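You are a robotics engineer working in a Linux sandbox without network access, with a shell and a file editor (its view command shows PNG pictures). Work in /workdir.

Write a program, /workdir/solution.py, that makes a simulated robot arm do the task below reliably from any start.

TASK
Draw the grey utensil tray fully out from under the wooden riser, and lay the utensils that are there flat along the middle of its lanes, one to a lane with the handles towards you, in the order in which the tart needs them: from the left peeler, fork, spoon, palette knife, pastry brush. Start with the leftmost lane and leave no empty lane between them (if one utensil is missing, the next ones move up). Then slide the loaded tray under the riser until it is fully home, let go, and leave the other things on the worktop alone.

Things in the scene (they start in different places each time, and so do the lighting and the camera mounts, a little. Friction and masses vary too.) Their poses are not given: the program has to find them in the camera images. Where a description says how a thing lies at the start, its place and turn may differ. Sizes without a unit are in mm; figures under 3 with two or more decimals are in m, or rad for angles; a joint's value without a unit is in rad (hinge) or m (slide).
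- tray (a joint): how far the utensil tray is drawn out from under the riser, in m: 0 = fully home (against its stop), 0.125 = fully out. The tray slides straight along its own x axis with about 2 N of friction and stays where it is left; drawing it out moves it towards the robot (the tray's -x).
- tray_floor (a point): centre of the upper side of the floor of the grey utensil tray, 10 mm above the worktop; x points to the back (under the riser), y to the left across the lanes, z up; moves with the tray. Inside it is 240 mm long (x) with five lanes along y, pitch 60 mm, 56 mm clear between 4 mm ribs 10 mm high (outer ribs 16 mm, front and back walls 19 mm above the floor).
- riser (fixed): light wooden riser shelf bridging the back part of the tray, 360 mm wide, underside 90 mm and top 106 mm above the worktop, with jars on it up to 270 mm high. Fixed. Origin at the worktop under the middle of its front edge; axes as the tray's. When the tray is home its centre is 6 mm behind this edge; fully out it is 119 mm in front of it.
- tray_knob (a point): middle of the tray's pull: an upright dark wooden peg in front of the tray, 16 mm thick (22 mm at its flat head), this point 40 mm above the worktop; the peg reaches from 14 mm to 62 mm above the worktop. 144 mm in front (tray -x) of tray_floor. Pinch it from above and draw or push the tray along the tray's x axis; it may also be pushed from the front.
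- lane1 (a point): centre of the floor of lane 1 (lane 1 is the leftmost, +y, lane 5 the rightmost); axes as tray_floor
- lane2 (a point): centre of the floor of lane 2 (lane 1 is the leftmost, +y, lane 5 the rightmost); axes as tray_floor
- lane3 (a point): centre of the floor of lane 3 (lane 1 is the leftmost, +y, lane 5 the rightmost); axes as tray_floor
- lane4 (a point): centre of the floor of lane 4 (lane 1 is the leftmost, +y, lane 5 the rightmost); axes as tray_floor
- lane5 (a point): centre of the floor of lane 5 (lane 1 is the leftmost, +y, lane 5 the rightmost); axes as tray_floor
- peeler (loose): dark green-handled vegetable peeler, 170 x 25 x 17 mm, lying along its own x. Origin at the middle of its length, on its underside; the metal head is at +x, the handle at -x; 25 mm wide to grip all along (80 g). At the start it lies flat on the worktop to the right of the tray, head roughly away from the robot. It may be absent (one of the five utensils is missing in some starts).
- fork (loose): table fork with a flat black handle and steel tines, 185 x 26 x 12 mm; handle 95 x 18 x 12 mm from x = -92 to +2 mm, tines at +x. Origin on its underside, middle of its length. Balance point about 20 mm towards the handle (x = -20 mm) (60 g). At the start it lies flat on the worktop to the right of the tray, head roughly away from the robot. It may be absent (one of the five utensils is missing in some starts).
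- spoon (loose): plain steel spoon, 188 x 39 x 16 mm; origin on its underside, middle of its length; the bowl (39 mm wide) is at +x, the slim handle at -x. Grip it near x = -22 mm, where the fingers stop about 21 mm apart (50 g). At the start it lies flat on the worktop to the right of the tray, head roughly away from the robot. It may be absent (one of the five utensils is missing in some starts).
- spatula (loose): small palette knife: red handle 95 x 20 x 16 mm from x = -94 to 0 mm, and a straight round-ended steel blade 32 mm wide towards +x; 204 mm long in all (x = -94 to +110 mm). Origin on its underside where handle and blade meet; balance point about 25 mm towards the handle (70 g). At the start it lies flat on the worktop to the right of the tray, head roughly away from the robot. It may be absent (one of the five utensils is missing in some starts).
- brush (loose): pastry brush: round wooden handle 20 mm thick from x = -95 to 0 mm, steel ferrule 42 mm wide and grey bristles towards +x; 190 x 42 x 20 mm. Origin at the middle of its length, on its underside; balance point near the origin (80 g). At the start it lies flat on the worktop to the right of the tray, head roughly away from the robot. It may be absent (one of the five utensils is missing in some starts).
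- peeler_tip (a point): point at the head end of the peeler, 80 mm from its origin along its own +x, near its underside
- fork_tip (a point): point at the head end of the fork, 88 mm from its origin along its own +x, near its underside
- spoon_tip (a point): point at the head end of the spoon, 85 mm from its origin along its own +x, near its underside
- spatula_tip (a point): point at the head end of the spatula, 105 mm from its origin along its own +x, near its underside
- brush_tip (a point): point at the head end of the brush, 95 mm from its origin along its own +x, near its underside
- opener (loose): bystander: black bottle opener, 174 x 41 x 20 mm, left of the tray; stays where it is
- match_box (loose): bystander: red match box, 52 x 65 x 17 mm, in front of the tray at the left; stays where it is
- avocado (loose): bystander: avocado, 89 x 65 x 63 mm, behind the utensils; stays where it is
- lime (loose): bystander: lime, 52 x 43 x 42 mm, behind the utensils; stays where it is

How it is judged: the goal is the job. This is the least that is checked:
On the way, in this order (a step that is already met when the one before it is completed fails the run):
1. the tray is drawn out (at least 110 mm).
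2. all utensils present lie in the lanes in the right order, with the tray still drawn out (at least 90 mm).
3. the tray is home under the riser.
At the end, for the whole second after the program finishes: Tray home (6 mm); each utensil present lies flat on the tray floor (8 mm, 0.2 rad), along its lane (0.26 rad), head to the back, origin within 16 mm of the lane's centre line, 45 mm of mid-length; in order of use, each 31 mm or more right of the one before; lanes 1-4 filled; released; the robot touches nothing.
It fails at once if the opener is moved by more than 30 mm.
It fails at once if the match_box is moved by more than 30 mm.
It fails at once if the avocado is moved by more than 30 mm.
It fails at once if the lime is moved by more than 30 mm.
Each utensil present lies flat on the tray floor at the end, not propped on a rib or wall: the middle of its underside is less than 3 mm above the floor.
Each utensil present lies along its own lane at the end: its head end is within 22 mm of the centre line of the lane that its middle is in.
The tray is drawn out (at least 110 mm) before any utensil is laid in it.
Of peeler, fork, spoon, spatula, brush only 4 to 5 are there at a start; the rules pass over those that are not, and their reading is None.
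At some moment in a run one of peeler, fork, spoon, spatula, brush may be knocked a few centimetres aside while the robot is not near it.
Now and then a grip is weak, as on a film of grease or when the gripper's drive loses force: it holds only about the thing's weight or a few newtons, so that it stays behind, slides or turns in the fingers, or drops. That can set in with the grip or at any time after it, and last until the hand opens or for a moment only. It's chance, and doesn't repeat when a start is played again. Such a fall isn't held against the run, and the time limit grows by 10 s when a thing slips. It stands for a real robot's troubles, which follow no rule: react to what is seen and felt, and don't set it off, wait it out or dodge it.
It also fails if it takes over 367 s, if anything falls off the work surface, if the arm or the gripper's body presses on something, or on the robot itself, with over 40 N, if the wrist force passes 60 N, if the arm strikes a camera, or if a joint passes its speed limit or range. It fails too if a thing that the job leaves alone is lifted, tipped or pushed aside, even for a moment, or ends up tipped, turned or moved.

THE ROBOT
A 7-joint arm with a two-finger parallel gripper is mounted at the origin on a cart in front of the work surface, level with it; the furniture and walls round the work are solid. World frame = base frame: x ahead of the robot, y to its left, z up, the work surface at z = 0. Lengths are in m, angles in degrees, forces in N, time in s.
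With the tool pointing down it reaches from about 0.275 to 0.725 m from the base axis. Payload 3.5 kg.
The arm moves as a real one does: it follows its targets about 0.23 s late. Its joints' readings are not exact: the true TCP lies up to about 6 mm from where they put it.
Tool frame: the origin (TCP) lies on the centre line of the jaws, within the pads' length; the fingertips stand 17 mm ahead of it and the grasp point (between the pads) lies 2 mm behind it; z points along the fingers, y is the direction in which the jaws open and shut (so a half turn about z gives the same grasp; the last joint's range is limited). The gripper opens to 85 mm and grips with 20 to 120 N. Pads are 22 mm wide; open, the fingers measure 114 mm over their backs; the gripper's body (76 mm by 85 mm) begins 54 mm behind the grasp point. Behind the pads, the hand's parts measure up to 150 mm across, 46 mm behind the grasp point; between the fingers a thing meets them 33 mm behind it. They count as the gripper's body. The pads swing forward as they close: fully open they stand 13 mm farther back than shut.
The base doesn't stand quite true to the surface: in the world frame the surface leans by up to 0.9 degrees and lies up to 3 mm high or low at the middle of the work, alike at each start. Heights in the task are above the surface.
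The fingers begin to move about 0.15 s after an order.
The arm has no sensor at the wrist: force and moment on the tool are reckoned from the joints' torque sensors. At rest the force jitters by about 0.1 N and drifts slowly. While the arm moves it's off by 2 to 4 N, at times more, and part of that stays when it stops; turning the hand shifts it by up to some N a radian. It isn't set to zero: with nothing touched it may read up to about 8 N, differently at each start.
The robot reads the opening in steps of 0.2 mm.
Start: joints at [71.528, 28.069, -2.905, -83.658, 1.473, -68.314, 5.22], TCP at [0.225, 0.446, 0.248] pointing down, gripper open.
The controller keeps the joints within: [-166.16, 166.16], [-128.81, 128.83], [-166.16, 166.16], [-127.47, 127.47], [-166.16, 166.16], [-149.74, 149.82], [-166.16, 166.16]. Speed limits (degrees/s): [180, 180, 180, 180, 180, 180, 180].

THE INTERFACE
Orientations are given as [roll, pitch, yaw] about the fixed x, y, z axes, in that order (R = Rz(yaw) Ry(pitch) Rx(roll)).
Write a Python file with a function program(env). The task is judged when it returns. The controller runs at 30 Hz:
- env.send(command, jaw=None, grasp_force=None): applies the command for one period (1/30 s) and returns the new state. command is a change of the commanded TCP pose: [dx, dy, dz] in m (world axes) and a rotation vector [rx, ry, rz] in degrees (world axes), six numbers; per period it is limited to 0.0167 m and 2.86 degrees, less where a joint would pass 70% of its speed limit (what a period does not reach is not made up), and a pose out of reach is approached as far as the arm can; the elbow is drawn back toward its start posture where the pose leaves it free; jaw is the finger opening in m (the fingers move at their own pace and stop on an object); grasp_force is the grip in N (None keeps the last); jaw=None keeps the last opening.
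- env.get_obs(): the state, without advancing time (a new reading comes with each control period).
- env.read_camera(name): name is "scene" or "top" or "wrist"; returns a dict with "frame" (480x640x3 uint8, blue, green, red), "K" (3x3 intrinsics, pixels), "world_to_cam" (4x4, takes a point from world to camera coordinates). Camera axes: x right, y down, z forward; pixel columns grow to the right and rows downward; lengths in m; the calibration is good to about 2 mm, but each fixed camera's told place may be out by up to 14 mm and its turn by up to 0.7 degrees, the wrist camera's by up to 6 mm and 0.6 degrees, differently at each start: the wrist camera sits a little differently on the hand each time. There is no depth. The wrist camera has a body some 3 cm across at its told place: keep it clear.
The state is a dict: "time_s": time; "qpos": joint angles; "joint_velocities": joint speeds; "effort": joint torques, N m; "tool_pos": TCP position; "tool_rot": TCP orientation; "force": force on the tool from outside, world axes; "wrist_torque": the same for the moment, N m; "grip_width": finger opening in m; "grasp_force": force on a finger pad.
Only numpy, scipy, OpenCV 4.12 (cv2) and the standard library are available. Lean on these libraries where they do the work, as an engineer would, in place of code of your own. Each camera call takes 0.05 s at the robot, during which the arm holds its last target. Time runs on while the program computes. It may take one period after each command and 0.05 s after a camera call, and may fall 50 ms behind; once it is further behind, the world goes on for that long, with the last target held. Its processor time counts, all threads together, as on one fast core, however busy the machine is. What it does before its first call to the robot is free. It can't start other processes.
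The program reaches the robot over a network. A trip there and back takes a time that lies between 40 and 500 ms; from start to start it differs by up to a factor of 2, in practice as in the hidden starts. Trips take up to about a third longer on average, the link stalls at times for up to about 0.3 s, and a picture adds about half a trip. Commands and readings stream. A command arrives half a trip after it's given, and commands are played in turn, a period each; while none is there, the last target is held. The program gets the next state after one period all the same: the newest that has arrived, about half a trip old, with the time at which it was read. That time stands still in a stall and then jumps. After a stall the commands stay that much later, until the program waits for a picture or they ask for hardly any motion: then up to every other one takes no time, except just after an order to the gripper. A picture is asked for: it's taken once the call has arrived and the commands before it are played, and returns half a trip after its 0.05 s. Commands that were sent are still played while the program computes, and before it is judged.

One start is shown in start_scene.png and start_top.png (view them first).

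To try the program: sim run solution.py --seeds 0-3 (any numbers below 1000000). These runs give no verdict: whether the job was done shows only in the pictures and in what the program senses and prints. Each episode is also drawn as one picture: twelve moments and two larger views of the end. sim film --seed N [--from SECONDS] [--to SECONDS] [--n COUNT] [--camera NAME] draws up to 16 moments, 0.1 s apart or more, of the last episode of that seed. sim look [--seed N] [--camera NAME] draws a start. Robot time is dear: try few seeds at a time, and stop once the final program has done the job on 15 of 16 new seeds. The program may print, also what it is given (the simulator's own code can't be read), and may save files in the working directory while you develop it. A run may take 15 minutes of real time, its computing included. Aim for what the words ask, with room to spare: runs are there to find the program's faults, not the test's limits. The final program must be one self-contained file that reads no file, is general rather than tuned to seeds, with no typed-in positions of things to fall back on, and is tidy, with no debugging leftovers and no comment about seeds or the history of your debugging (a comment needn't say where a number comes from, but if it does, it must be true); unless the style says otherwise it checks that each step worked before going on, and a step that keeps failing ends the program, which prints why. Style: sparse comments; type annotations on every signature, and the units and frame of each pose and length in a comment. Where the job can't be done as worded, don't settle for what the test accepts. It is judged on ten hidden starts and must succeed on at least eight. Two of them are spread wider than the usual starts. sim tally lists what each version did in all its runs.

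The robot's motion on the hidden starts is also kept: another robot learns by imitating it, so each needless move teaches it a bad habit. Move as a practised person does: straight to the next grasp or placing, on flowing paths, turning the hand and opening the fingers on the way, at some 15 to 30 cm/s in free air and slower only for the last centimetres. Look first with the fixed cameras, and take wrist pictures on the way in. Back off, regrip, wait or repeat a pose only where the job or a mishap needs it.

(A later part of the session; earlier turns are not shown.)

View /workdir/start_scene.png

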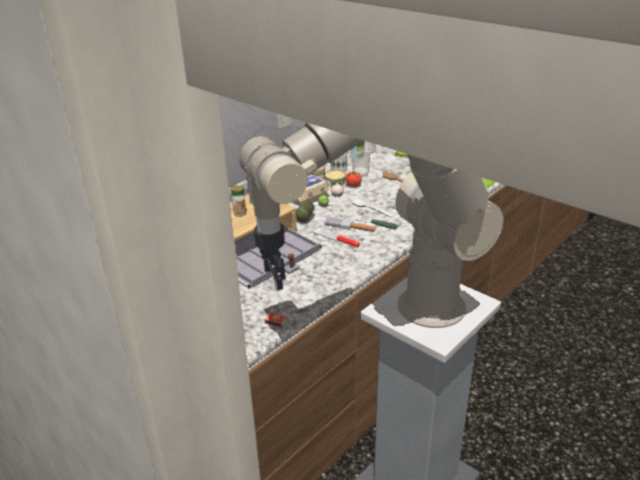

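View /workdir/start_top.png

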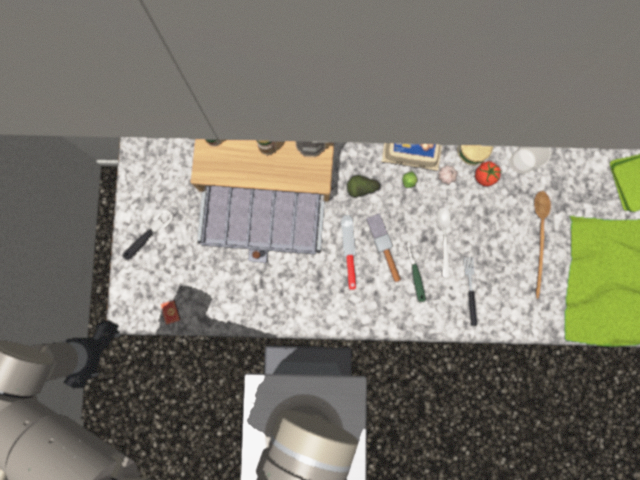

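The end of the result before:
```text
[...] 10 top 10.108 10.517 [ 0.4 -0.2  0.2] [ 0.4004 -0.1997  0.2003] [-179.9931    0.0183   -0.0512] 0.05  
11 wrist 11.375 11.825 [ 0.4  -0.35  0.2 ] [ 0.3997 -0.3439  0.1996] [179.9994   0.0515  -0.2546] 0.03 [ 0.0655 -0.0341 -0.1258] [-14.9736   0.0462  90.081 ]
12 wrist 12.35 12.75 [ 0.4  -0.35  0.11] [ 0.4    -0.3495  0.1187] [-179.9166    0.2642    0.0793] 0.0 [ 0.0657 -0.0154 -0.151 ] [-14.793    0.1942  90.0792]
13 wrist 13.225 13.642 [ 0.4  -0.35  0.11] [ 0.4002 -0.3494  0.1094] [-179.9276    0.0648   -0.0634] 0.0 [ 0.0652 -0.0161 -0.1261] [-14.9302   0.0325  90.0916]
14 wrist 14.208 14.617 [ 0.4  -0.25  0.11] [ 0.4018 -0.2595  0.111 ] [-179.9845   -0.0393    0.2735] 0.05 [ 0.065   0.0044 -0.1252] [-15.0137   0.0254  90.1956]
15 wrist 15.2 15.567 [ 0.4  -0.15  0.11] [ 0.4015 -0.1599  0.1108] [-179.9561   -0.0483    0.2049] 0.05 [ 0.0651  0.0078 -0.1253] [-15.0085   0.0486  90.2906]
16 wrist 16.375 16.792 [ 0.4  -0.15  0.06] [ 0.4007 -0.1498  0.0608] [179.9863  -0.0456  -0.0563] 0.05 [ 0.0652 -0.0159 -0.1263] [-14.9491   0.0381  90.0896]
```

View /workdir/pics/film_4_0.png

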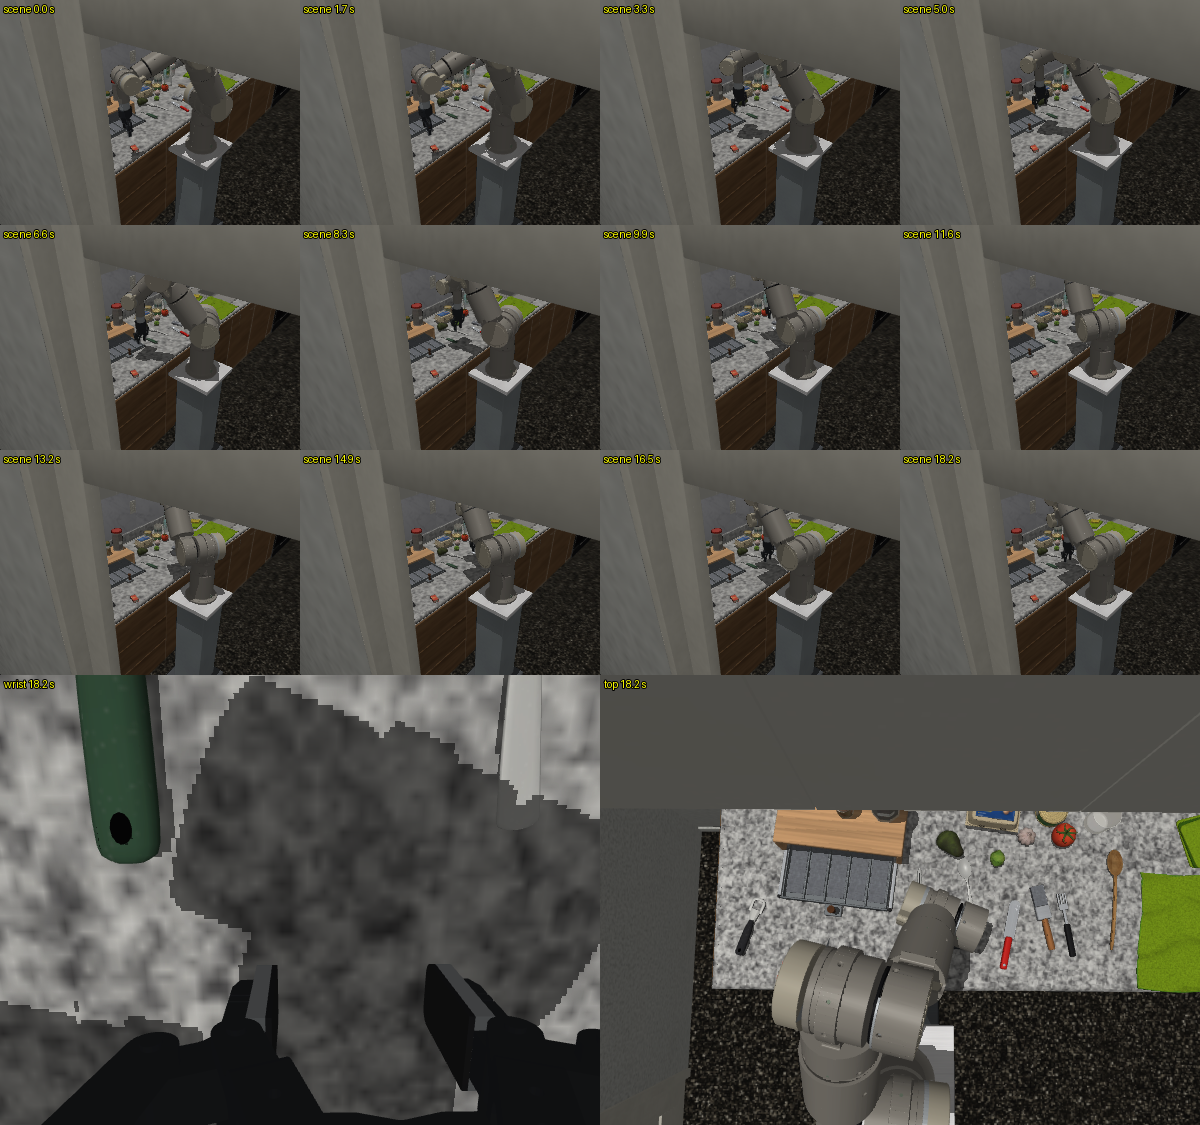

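```bash
cd /workdir; cat > a2.py <<'E'
import pickle,glob,cv2,numpy as np,itertools
from scipy.spatial.transform import Rotation as Ro
from scipy.optimize import least_squares
np.set_printoptions(precision=4,suppress=True,linewidth=200)
sift=cv2.SIFT_create(3000,contrastThreshold=0.02)
for k,f in enumerate(sorted(glob.glob('data/p1_*'))):
    pics,log=pickle.load(open(f,'rb'))
    W={i:p[1] for i,p in enumerate(pics) if p[0]=='wrist'}
    F={}
    for i,c in W.items():
        g=cv2.cvtColor(c['frame'],cv2.COLOR_BGR2GRAY).astype(np.float32)
        g=np.log(g+8);g=g-cv2.GaussianBlur(g,(0,0),12);g=np.clip(128+g*250,0,255).astype(np.uint8)
        m=np.zeros(g.shape,np.uint8);m[:300]=1
        F[i]=sift.detectAndCompute(g,m)
    M=[]
    for i,j in itertools.combinations(W,2):
        ms=cv2.BFMatcher().knnMatch(F[i][1],F[j][1],k=2)
        ms=[a for a,b in ms if a.distance<0.7*b.distance]
        if len(ms)<30:continue
        A=np.array([F[i][0][m.queryIdx].pt for m in ms]);B=np.array([F[j][0][m.trainIdx].pt for m in ms])
        H,inl=cv2.findHomography(A,B,cv2.RANSAC,1.5);inl=inl.ravel()>0
        if inl.sum()<30:continue
        M.append((i,j,A[inl],B[inl]))
    K=W[2]['K']
    def hit(i,uv,x,dp=None):
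        T=np.linalg.inv(W[i]['world_to_cam']);D=np.eye(4);D[:3,:3]=Ro.from_rotvec(x[:3]).as_matrix();T=T@D
        n=(uv-K[:2,2])/(K[0,0]*(1+x[7]));n=n*(1+x[6]*(n**2).sum(1,keepdims=True))
        d=np.c_[n,np.ones(len(n))]@T[:3,:3].T;o=T[:3,3]+(dp[i] if dp is not None else 0)
        nn=np.array([-x[4],-x[5],1]);t=(x[3]-nn@(o-[.45,-.1,0]))/(d@nn)
        return o+d*t[:,None]
    for name,use in (('all',set(W)),('still',{2,4,6,9,13,16})):
      for free in (6,7,8):
        def res(y):
            x=np.r_[y,np.zeros(8-free)]
            return np.concatenate([(hit(i,A,x)-hit(j,B,x))[:,:2].ravel() for i,j,A,B in M if i in use and j in use])*1000
        r=least_squares(res,np.zeros(free),loss='soft_l1',f_scale=.3,x_scale=.01)
        x=np.r_[r.x,np.zeros(8-free)]
        print(name,'rot',np.degrees(x[:3]),'z',x[3]*1000,'tilt',np.degrees(x[4:6]),'k1,f',x[6:],'rms',np.median(abs(r.fun)))
      if name=='all':
        for i,j,A,B in M:
            e=(hit(i,A,x)-hit(j,B,x))[:,:2]*1000;print(i,j,len(A),e.mean(0).round(2),e.std(0).round(2))
E
python3 a2.py
```

```text
all rot [-0.1459  0.067   0.2678] z -0.4475255450478632 tilt [ 0.7206 -0.3109] k1,f [0. 0.] rms 0.12337345783246245
all rot [-0.1466  0.0579  0.2724] z -0.23307843458674632 tilt [ 0.7219 -0.3166] k1,f [0.0029 0.    ] rms 0.12006305977710352
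all rot [-0.2381  0.0282  0.2614] z 1.7219713613596455 tilt [ 0.4354 -0.298 ] k1,f [ 0.0002 -0.0082] rms 0.09985916003905915
3 4 695 [-0.07 -0.24] [0.16 0.18]
3 5 457 [-0.08 -0.07] [0.17 0.22]
3 6 308 [-0.15  0.06] [0.18 0.27]
3 8 54 [-1.52  0.11] [0.23 0.34]
3 9 45 [-1.55  0.16] [0.16 0.31]
4 5 476 [-0.04  0.12] [0.17 0.23]
4 6 302 [-0.07  0.28] [0.16 0.22]
4 8 59 [-1.45  0.32] [0.21 0.32]
4 9 52 [-1.45  0.38] [0.18 0.3 ]
4 15 31 [-1.37  0.47] [0.13 0.27]
5 6 368 [-0.07  0.09] [0.16 0.2 ]
8 9 752 [0.03 0.01] [0.14 0.15]
8 11 320 [0.12 0.04] [0.15 0.15]
8 12 190 [ 0.16 -0.02] [0.19 0.16]
8 13 147 [ 0.13 -0.05] [0.17 0.15]
8 14 231 [ 0.12 -0.03] [0.15 0.15]
8 15 295 [0.03 0.05] [0.17 0.19]
8 16 115 [0.04 0.05] [0.17 0.2 ]
9 11 369 [ 0.08 -0.  ] [0.15 0.16]
9 12 211 [ 0.11 -0.06] [0.18 0.16]
9 13 172 [ 0.1  -0.09] [0.16 0.16]
9 14 249 [ 0.07 -0.06] [0.15 0.14]
9 15 304 [0.02 0.03] [0.16 0.21]
9 16 120 [0.04 0.03] [0.14 0.19]
11 12 435 [ 0.02 -0.14] [0.19 0.19]
11 13 273 [-0.01 -0.13] [0.2 0.2]
11 14 323 [-0.01 -0.06] [0.16 0.17]
11 15 104 [-0.05 -0.01] [0.16 0.14]
12 13 378 [-0.02 -0.04] [0.15 0.12]
12 14 271 [-0.04  0.02] [0.16 0.13]
12 15 77 [-0.1   0.01] [0.16 0.17]
13 14 288 [-0.03  0.06] [0.14 0.11]
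13 15 84 [-0.09  0.04] [0.13 0.16]
14 15 148 [-0.06  0.02] [0.13 0.14]
14 16 50 [ 0.   -0.01] [0.15 0.18]
15 16 198 [0.04 0.01] [0.13 0.14]
still rot [-0.1761  0.1139  0.1888] z -0.49390395260674863 tilt [ 0.7883 -0.3551] k1,f [0. 0.] rms 0.217718821450108
still rot [-0.1763  0.1025  0.1948] z -0.2618563788404854 tilt [ 0.7772 -0.3628] k1,f [0.0033 0.    ] rms 0.21772678217549246
still rot [-0.2892  0.1243  0.1835] z 2.184260207352429 tilt [ 0.1921 -0.4324] k1,f [-0.0046 -0.0114] rms 0.159892148211771
all rot [-0.2086  0.3572  0.3042] z 0.6923747349630633 tilt [ 0.6676 -0.2094] k1,f [0. 0.] rms 0.1402459387872257
all rot [-0.2048  0.3566  0.2969] z 1.1024298997182198 tilt [ 0.7834 -0.1986] k1,f [0.0051 0.    ] rms 0.1362138911064903
all rot [-0.2725  0.3684  0.3083] z 3.0297776846773417 tilt [ 0.4546 -0.2281] k1,f [ 0.0012 -0.0089] rms 0.11306211385649079
3 4 615 [ 0.18 -0.29] [0.17 0.21]
3 5 441 [ 0.15 -0.13] [0.17 0.23]
3 6 215 [ 0.11 -0.03] [0.17 0.26]
3 8 51 [-1.08  0.24] [0.18 0.3 ]
3 9 55 [-1.08  0.31] [0.18 0.3 ]
4 5 442 [-0.02  0.13] [0.16 0.21]
4 6 243 [-0.09  0.23] [0.21 0.31]
4 8 56 [-1.2   0.41] [0.22 0.27]
4 9 54 [-1.21  0.48] [0.25 0.26]
5 6 330 [-0.09  0.08] [0.18 0.23]
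5 8 33 [-1.17  0.17] [0.15 0.26]
8 9 627 [-0.01  0.  ] [0.12 0.14]
8 11 208 [ 0.13 -0.02] [0.17 0.17]
8 12 105 [ 0.15 -0.04] [0.12 0.15]
8 13 71 [ 0.14 -0.02] [0.17 0.18]
8 14 113 [ 0.06 -0.02] [0.15 0.18]
8 15 220 [-0.02  0.04] [0.16 0.17]
8 16 74 [0.   0.01] [0.14 0.19]
9 11 247 [ 0.15 -0.05] [0.16 0.18]
9 12 128 [ 0.18 -0.1 ] [0.15 0.17]
9 13 74 [ 0.15 -0.12] [0.2  0.23]
9 14 137 [ 0.08 -0.03] [0.15 0.2 ]
9 15 200 [0.   0.01] [0.14 0.18]
9 16 90 [ 0.01 -0.01] [0.16 0.18]
11 12 305 [ 0.01 -0.11] [0.17 0.18]
11 13 202 [ 0.02 -0.13] [0.2  0.22]
11 14 191 [-0.1   0.06] [0.15 0.16]
11 15 118 [-0.15  0.06] [0.15 0.18]
11 16 65 [-0.16  0.07] [0.17 0.21]
12 13 271 [-0.01 -0.01] [0.16 0.17]
12 14 141 [-0.08  0.07] [0.12 0.15]
12 15 82 [-0.12  0.04] [0.12 0.13]
13 14 97 [-0.08  0.09] [0.13 0.14]
13 15 69 [-0.14  0.  ] [0.16 0.14]
14 15 147 [-0.05 -0.02] [0.12 0.12]
14 16 81 [-0.02 -0.02] [0.11 0.15]
15 16 145 [ 0.01 -0.  ] [0.13 0.15]
still rot [-0.2286  0.4352  0.1558] z 0.6491987406586179 tilt [ 1.025  -0.2799] k1,f [0. 0.] rms 0.25943489203726633
still rot [-0.2126  0.4107  0.1492] z 1.2354854983383705 tilt [ 1.0551 -0.2595] k1,f [0.0079 0.    ] rms 0.2590796918908733
still rot [-0.3006  0.4803  0.1634] z 3.4043000209031655 tilt [ 0.3165 -0.3487] k1,f [-0.0058 -0.013 ] rms 0.1556188098324196
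```

```bash
cd /workdir; mkdir -p tops; (for s in $(seq 0 47); do p=$(sim look --seed $s --camera top | awk '{print $2}'); cp $p tops/$s.png; done > /dev/null 2>&1 &) ; python3 -c "
import pickle,glob,cv2,numpy as np
out=[]
for k,f in enumerate(sorted(glob.glob('data/p1_*'))):
    pics,log=pickle.load(open(f,'rb'))
    for i in (4,6):
        im=pics[i][1]['frame'][290:480,130:640]
        im=(255*(im/255.)**0.55).astype(np.uint8)
        out.append(cv2.resize(im,None,fx=3,fy=3,interpolation=cv2.INTER_NEAREST))
cv2.imwrite('m.png',np.vstack(out[:3]))
"
```

View /workdir/m.png

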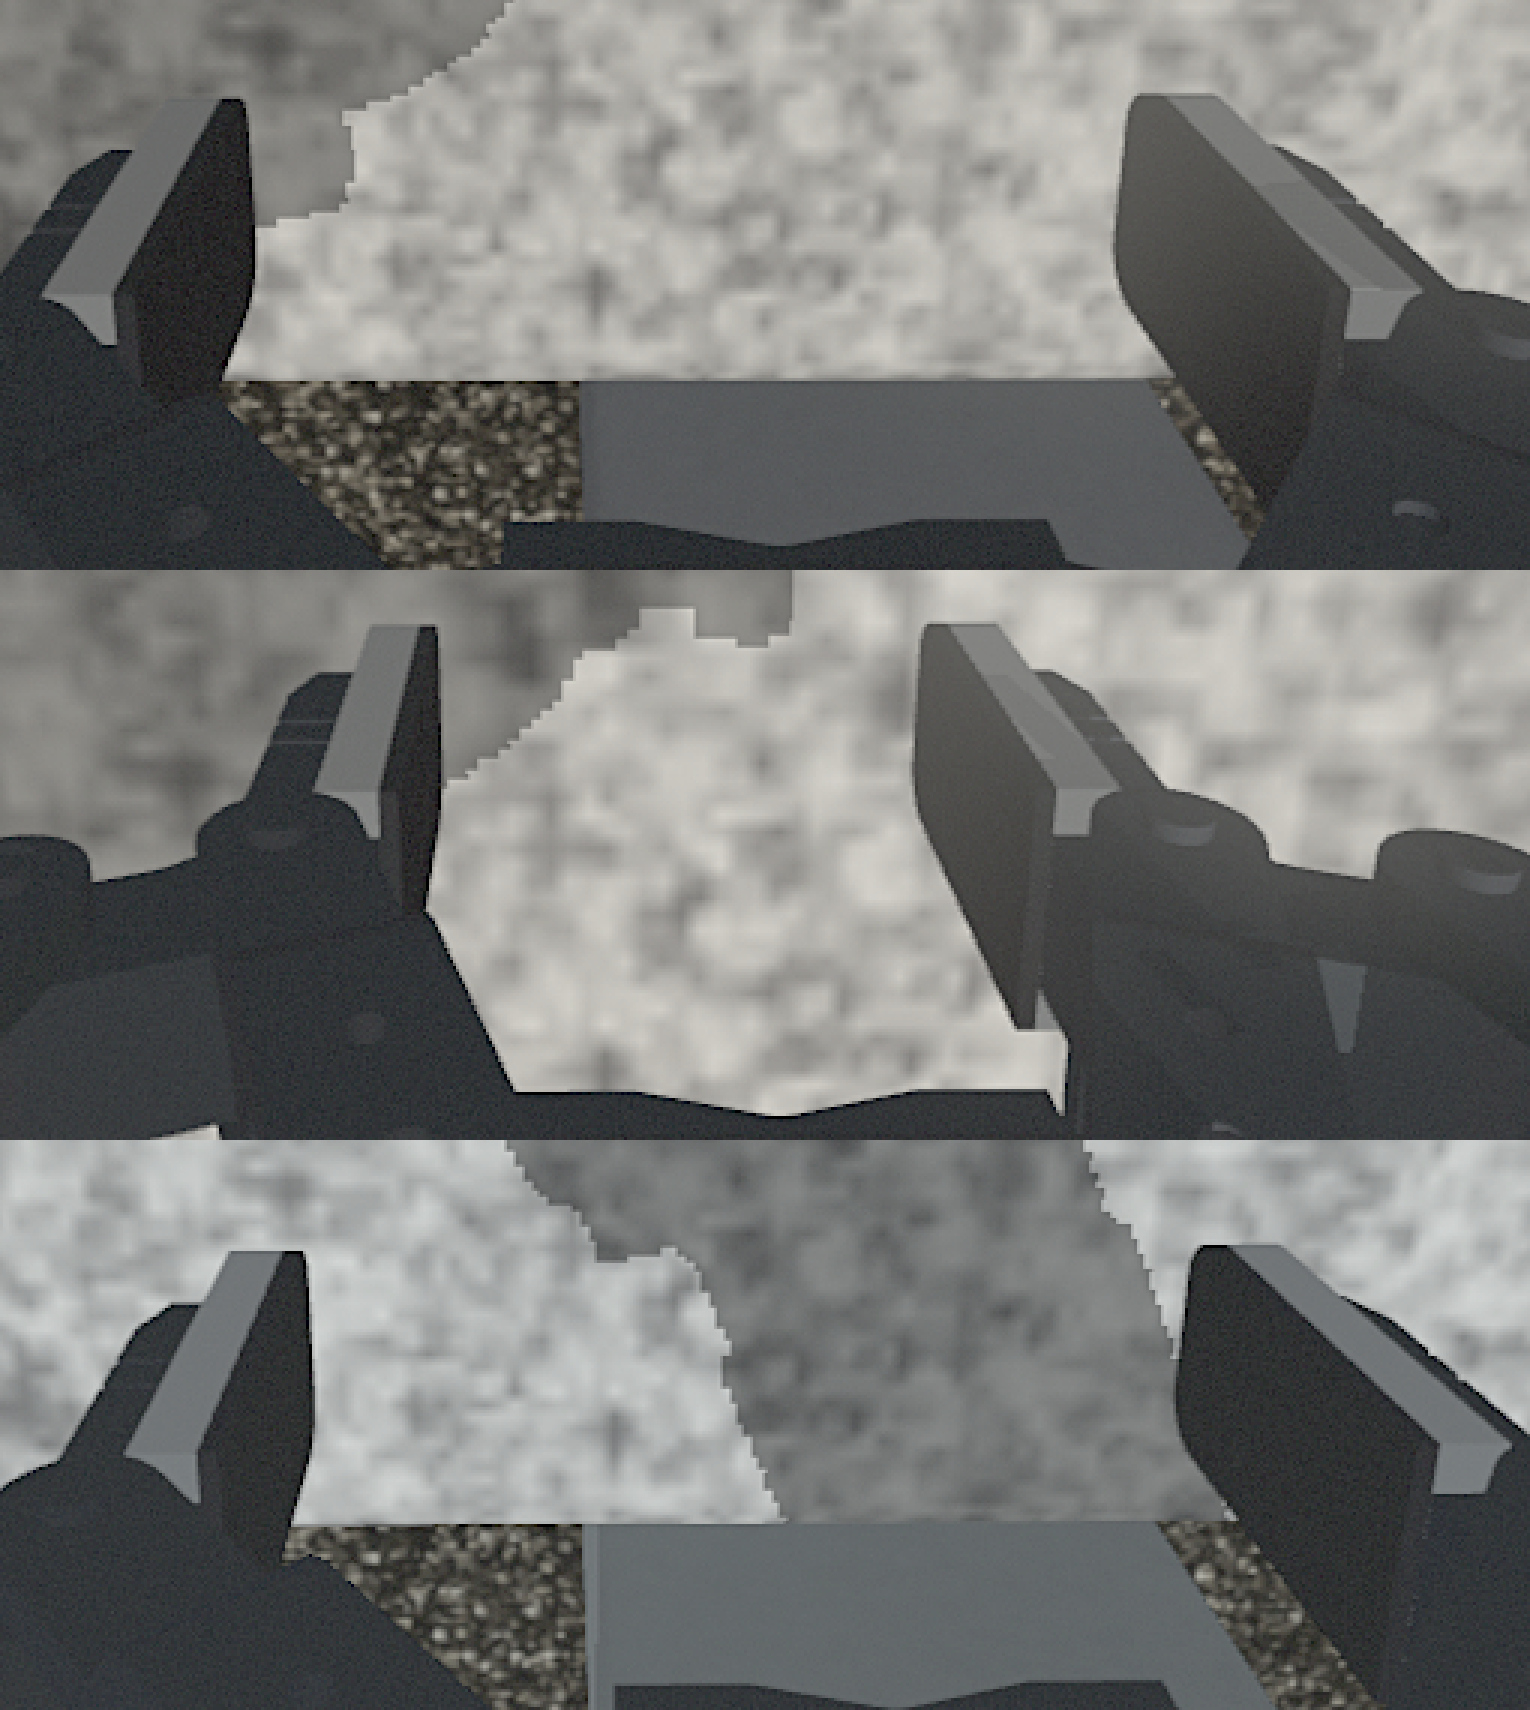

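```bash
cd /workdir; cat > a3.py <<'E'
import pickle,glob,cv2,numpy as np
from scipy.spatial.transform import Rotation as Ro
np.set_printoptions(precision=2,suppress=True,linewidth=200)
Rm=Ro.from_euler('xyz',[-15,0,90.08],degrees=True).as_matrix();tm=np.array([.065,-.016,-.1256])
def proj(P,K):
    q=(P-tm)@Rm;return q[:2]/q[2]*K[0,0]+K[:2,2]
def tips(c,w):
    g=np.log(c['frame'].mean(2)+10).astype(np.float32);out=[]
    tipz=0.017-0.013*(w/0.085)**2.6
    for s in (-1,1):
        u,v=proj(np.array([.011,s*w/2,tipz]),c['K']).round().astype(int)
        r=30
        gx=s*-cv2.Sobel(g,cv2.CV_32F,1,0,ksize=1);gy=-cv2.Sobel(g,cv2.CV_32F,0,1,ksize=1)
        best=np.zeros((2*r+1,2*r+1));
        u2,v2=proj(np.array([-.011,s*w/2,tipz]),c['K'])
        sl=(u2-u)/(v2-v)
        A=sum(gx[v-r+k:v+r+1+k,u-r+int(round(k*sl)):u+r+1+int(round(k*sl))] for k in range(6,40))/34
        B=sum(gy[v-r:v+r+1,u-r+s*k:u+r+1+s*k] for k in range(2,10))/8
        S=np.minimum(A,B)+.3*(A+B);i,j=np.unravel_index(S.argmax(),S.shape)
        f=lambda a:(a[0]-a[2])/(2*(a[0]-2*a[1]+a[2]))
        out.append([u-r+j+f(A[i,j-1:j+2]),v-r+i+f(B[i-1:i+2,j]),A[i,j],B[i,j]])
    return np.array(out)
for k,f in enumerate(sorted(glob.glob('data/p1_*'))):
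    pics,log=pickle.load(open(f,'rb'))
    for i,(n,c,a,b,p) in enumerate(pics):
        w=b['grip_width']
        if n!='wrist' or w<.02:continue
        t=tips(c,w);K=c['K']
        d=(np.c_[(t[:,:2]-K[:2,2])/K[0,0],[1,1]])@Rm.T
        lam=w/(d[1,1]-d[0,1])
        print(i,round(w,4),t.ravel(),(tm+lam*d.mean(0))*1000)
E
python3 a3.py
cat > a4.py <<'E'
import pickle,glob,cv2,numpy as np
def rect(c,x0,x1,y0,y1,z,res):
    P=c['K']@c['world_to_cam'][:3]
    A=np.array([[0,-res,x1],[-res,0,y1],[0,0,z],[0,0,1]])
    return cv2.warpPerspective(c['frame'],P@A,(int((y1-y0)/res),int((x1-x0)/res)),flags=cv2.INTER_CUBIC|cv2.WARP_INVERSE_MAP)
fs=sorted(glob.glob('data/p1_*'))
a=pickle.load(open(fs[0],'rb'))[0];b=pickle.load(open(fs[1],'rb'))[0]
cv2.imwrite('m.png',np.vstack([np.hstack([rect(a[4][1],.35,.6,-.15,.35,.008,.0005),rect(a[0][1],.35,.6,-.5,0.05,.008,.0005)]),np.hstack([rect(a[11][1],.28,.55,-.6,-.1,.008,.0005),rect(b[11][1],.28,.55,-.6,-.05,.008,.0005)])]))
E
python3 a4.py
```

View /workdir/m.png

```text
2 0.0853 [213.81 322.33   0.45   0.8  506.06 321.05   1.     1.18] [ 6.14 -4.11  3.3 ]
3 0.0853 [211.87 322.32   1.57   1.93 506.06 321.04   1.3    1.19] [ 6.53 -4.47  2.45]
4 0.0853 [211.84 322.31   1.83   1.82 506.04 321.     1.24   1.08] [ 6.54 -4.47  2.45]
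5 0.05 [275.78 308.06   1.85   1.18 437.   307.21   1.18   1.04] [ 6.72 -4.47 12.36]
6 0.05 [275.77 308.09   1.72   1.43 436.99 307.22   0.92   1.36] [ 6.72 -4.47 12.36]
8 0.05 [275.75 308.07   2.38   1.21 436.85 307.19   0.45   0.37] [ 6.68 -4.49 12.46]
9 0.05 [275.72 308.06   2.3    1.09 436.94 307.21   0.26   0.46] [ 6.73 -4.49 12.35]
11 0.03 [307.92 304.36   2.44   1.73 403.58 304.22   1.11   1.21] [ 6.95 -4.51 14.5 ]
14 0.05 [275.8  308.08   1.68   1.14 436.97 307.18   1.02   1.01] [ 6.71 -4.47 12.39]
15 0.05 [275.79 308.08   1.52   1.09 436.95 307.17   1.07   1.17] [ 6.71 -4.47 12.41]
16 0.05 [275.77 308.07   1.69   1.16 436.9  307.21   0.51   1.29] [ 6.69 -4.48 12.44]
2 0.0853 [231.11 312.92   0.48   0.43 526.91 324.32   2.32   2.51] [7.69 1.25 1.99]
3 0.0853 [231.66 326.37   2.36   2.72 526.9  324.39   2.2    2.17] [5.7  1.36 1.71]
4 0.0853 [231.64 326.38   2.37   2.45 526.89 324.43   1.99   2.33] [5.69 1.36 1.71]
5 0.05 [293.97 311.74   1.18   0.91 456.04 310.83   1.28   1.34] [ 5.94  1.21 11.34]
6 0.05 [294.34 311.74   1.12   0.84 456.02 310.83   1.35   1.37] [ 5.79  1.3  11.67]
8 0.05 [294.32 311.73   1.16   0.93 456.1  310.92   2.14   2.26] [ 5.82  1.3  11.59]
9 0.05 [294.23 311.74   1.01   0.74 456.1  310.93   2.28   2.48] [ 5.85  1.28 11.51]
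11 0.03 [328.61 308.39   0.99   0.24 422.25 307.34   1.88   2.29] [ 4.59  2.05 17.21]
14 0.05 [294.41 311.77   1.13   0.82 456.08 310.83   2.02   1.95] [ 5.79  1.33 11.68]
15 0.05 [294.34 311.75   0.93   0.6  456.01 310.84   1.19   1.3 ] [ 5.79  1.3  11.67]
16 0.05 [294.43 311.76   1.15   0.87 456.01 310.86   0.96   1.47] [ 5.75  1.33 11.75]
Traceback (most recent call last):
  File "/workdir/a4.py", line 8, in <module>
    cv2.imwrite('m.png',np.vstack([np.hstack([rect(a[4][1],.35,.6,-.15,.35,.008,.0005),rect(a[0][1],.35,.6,-.5,0.05,.008,.0005)]),np.hstack([rect(a[11][1],.28,.55,-.6,-.1,.008,.0005),rect(b[11][1],.28,.55,-.6,-.05,.008,.0005)])]))
                        ~~~~~~~~~^^^^^^^^^^^^^^^^^^^^^^^^^^^^^^^^^^^^^^^^^^^^^^^^^^^^^^^^^^^^^^^^^^^^^^^^^^^^^^^^^^^^^^^^^^^^^^^^^^^^^^^^^^^^^^^^^^^^^^^^^^^^^^^^^^^^^^^^^^^^^^^^^^^^^^^^^^^^^^^^^^^^^^^^^^^^^^^^^^^^^^^^^^^^^^^^^^^^
ValueError: all the input array dimensions except for the concatenation axis must match exactly, but along dimension 1, the array at index 0 has size 2100 and the array at index 1 has size 2099
```

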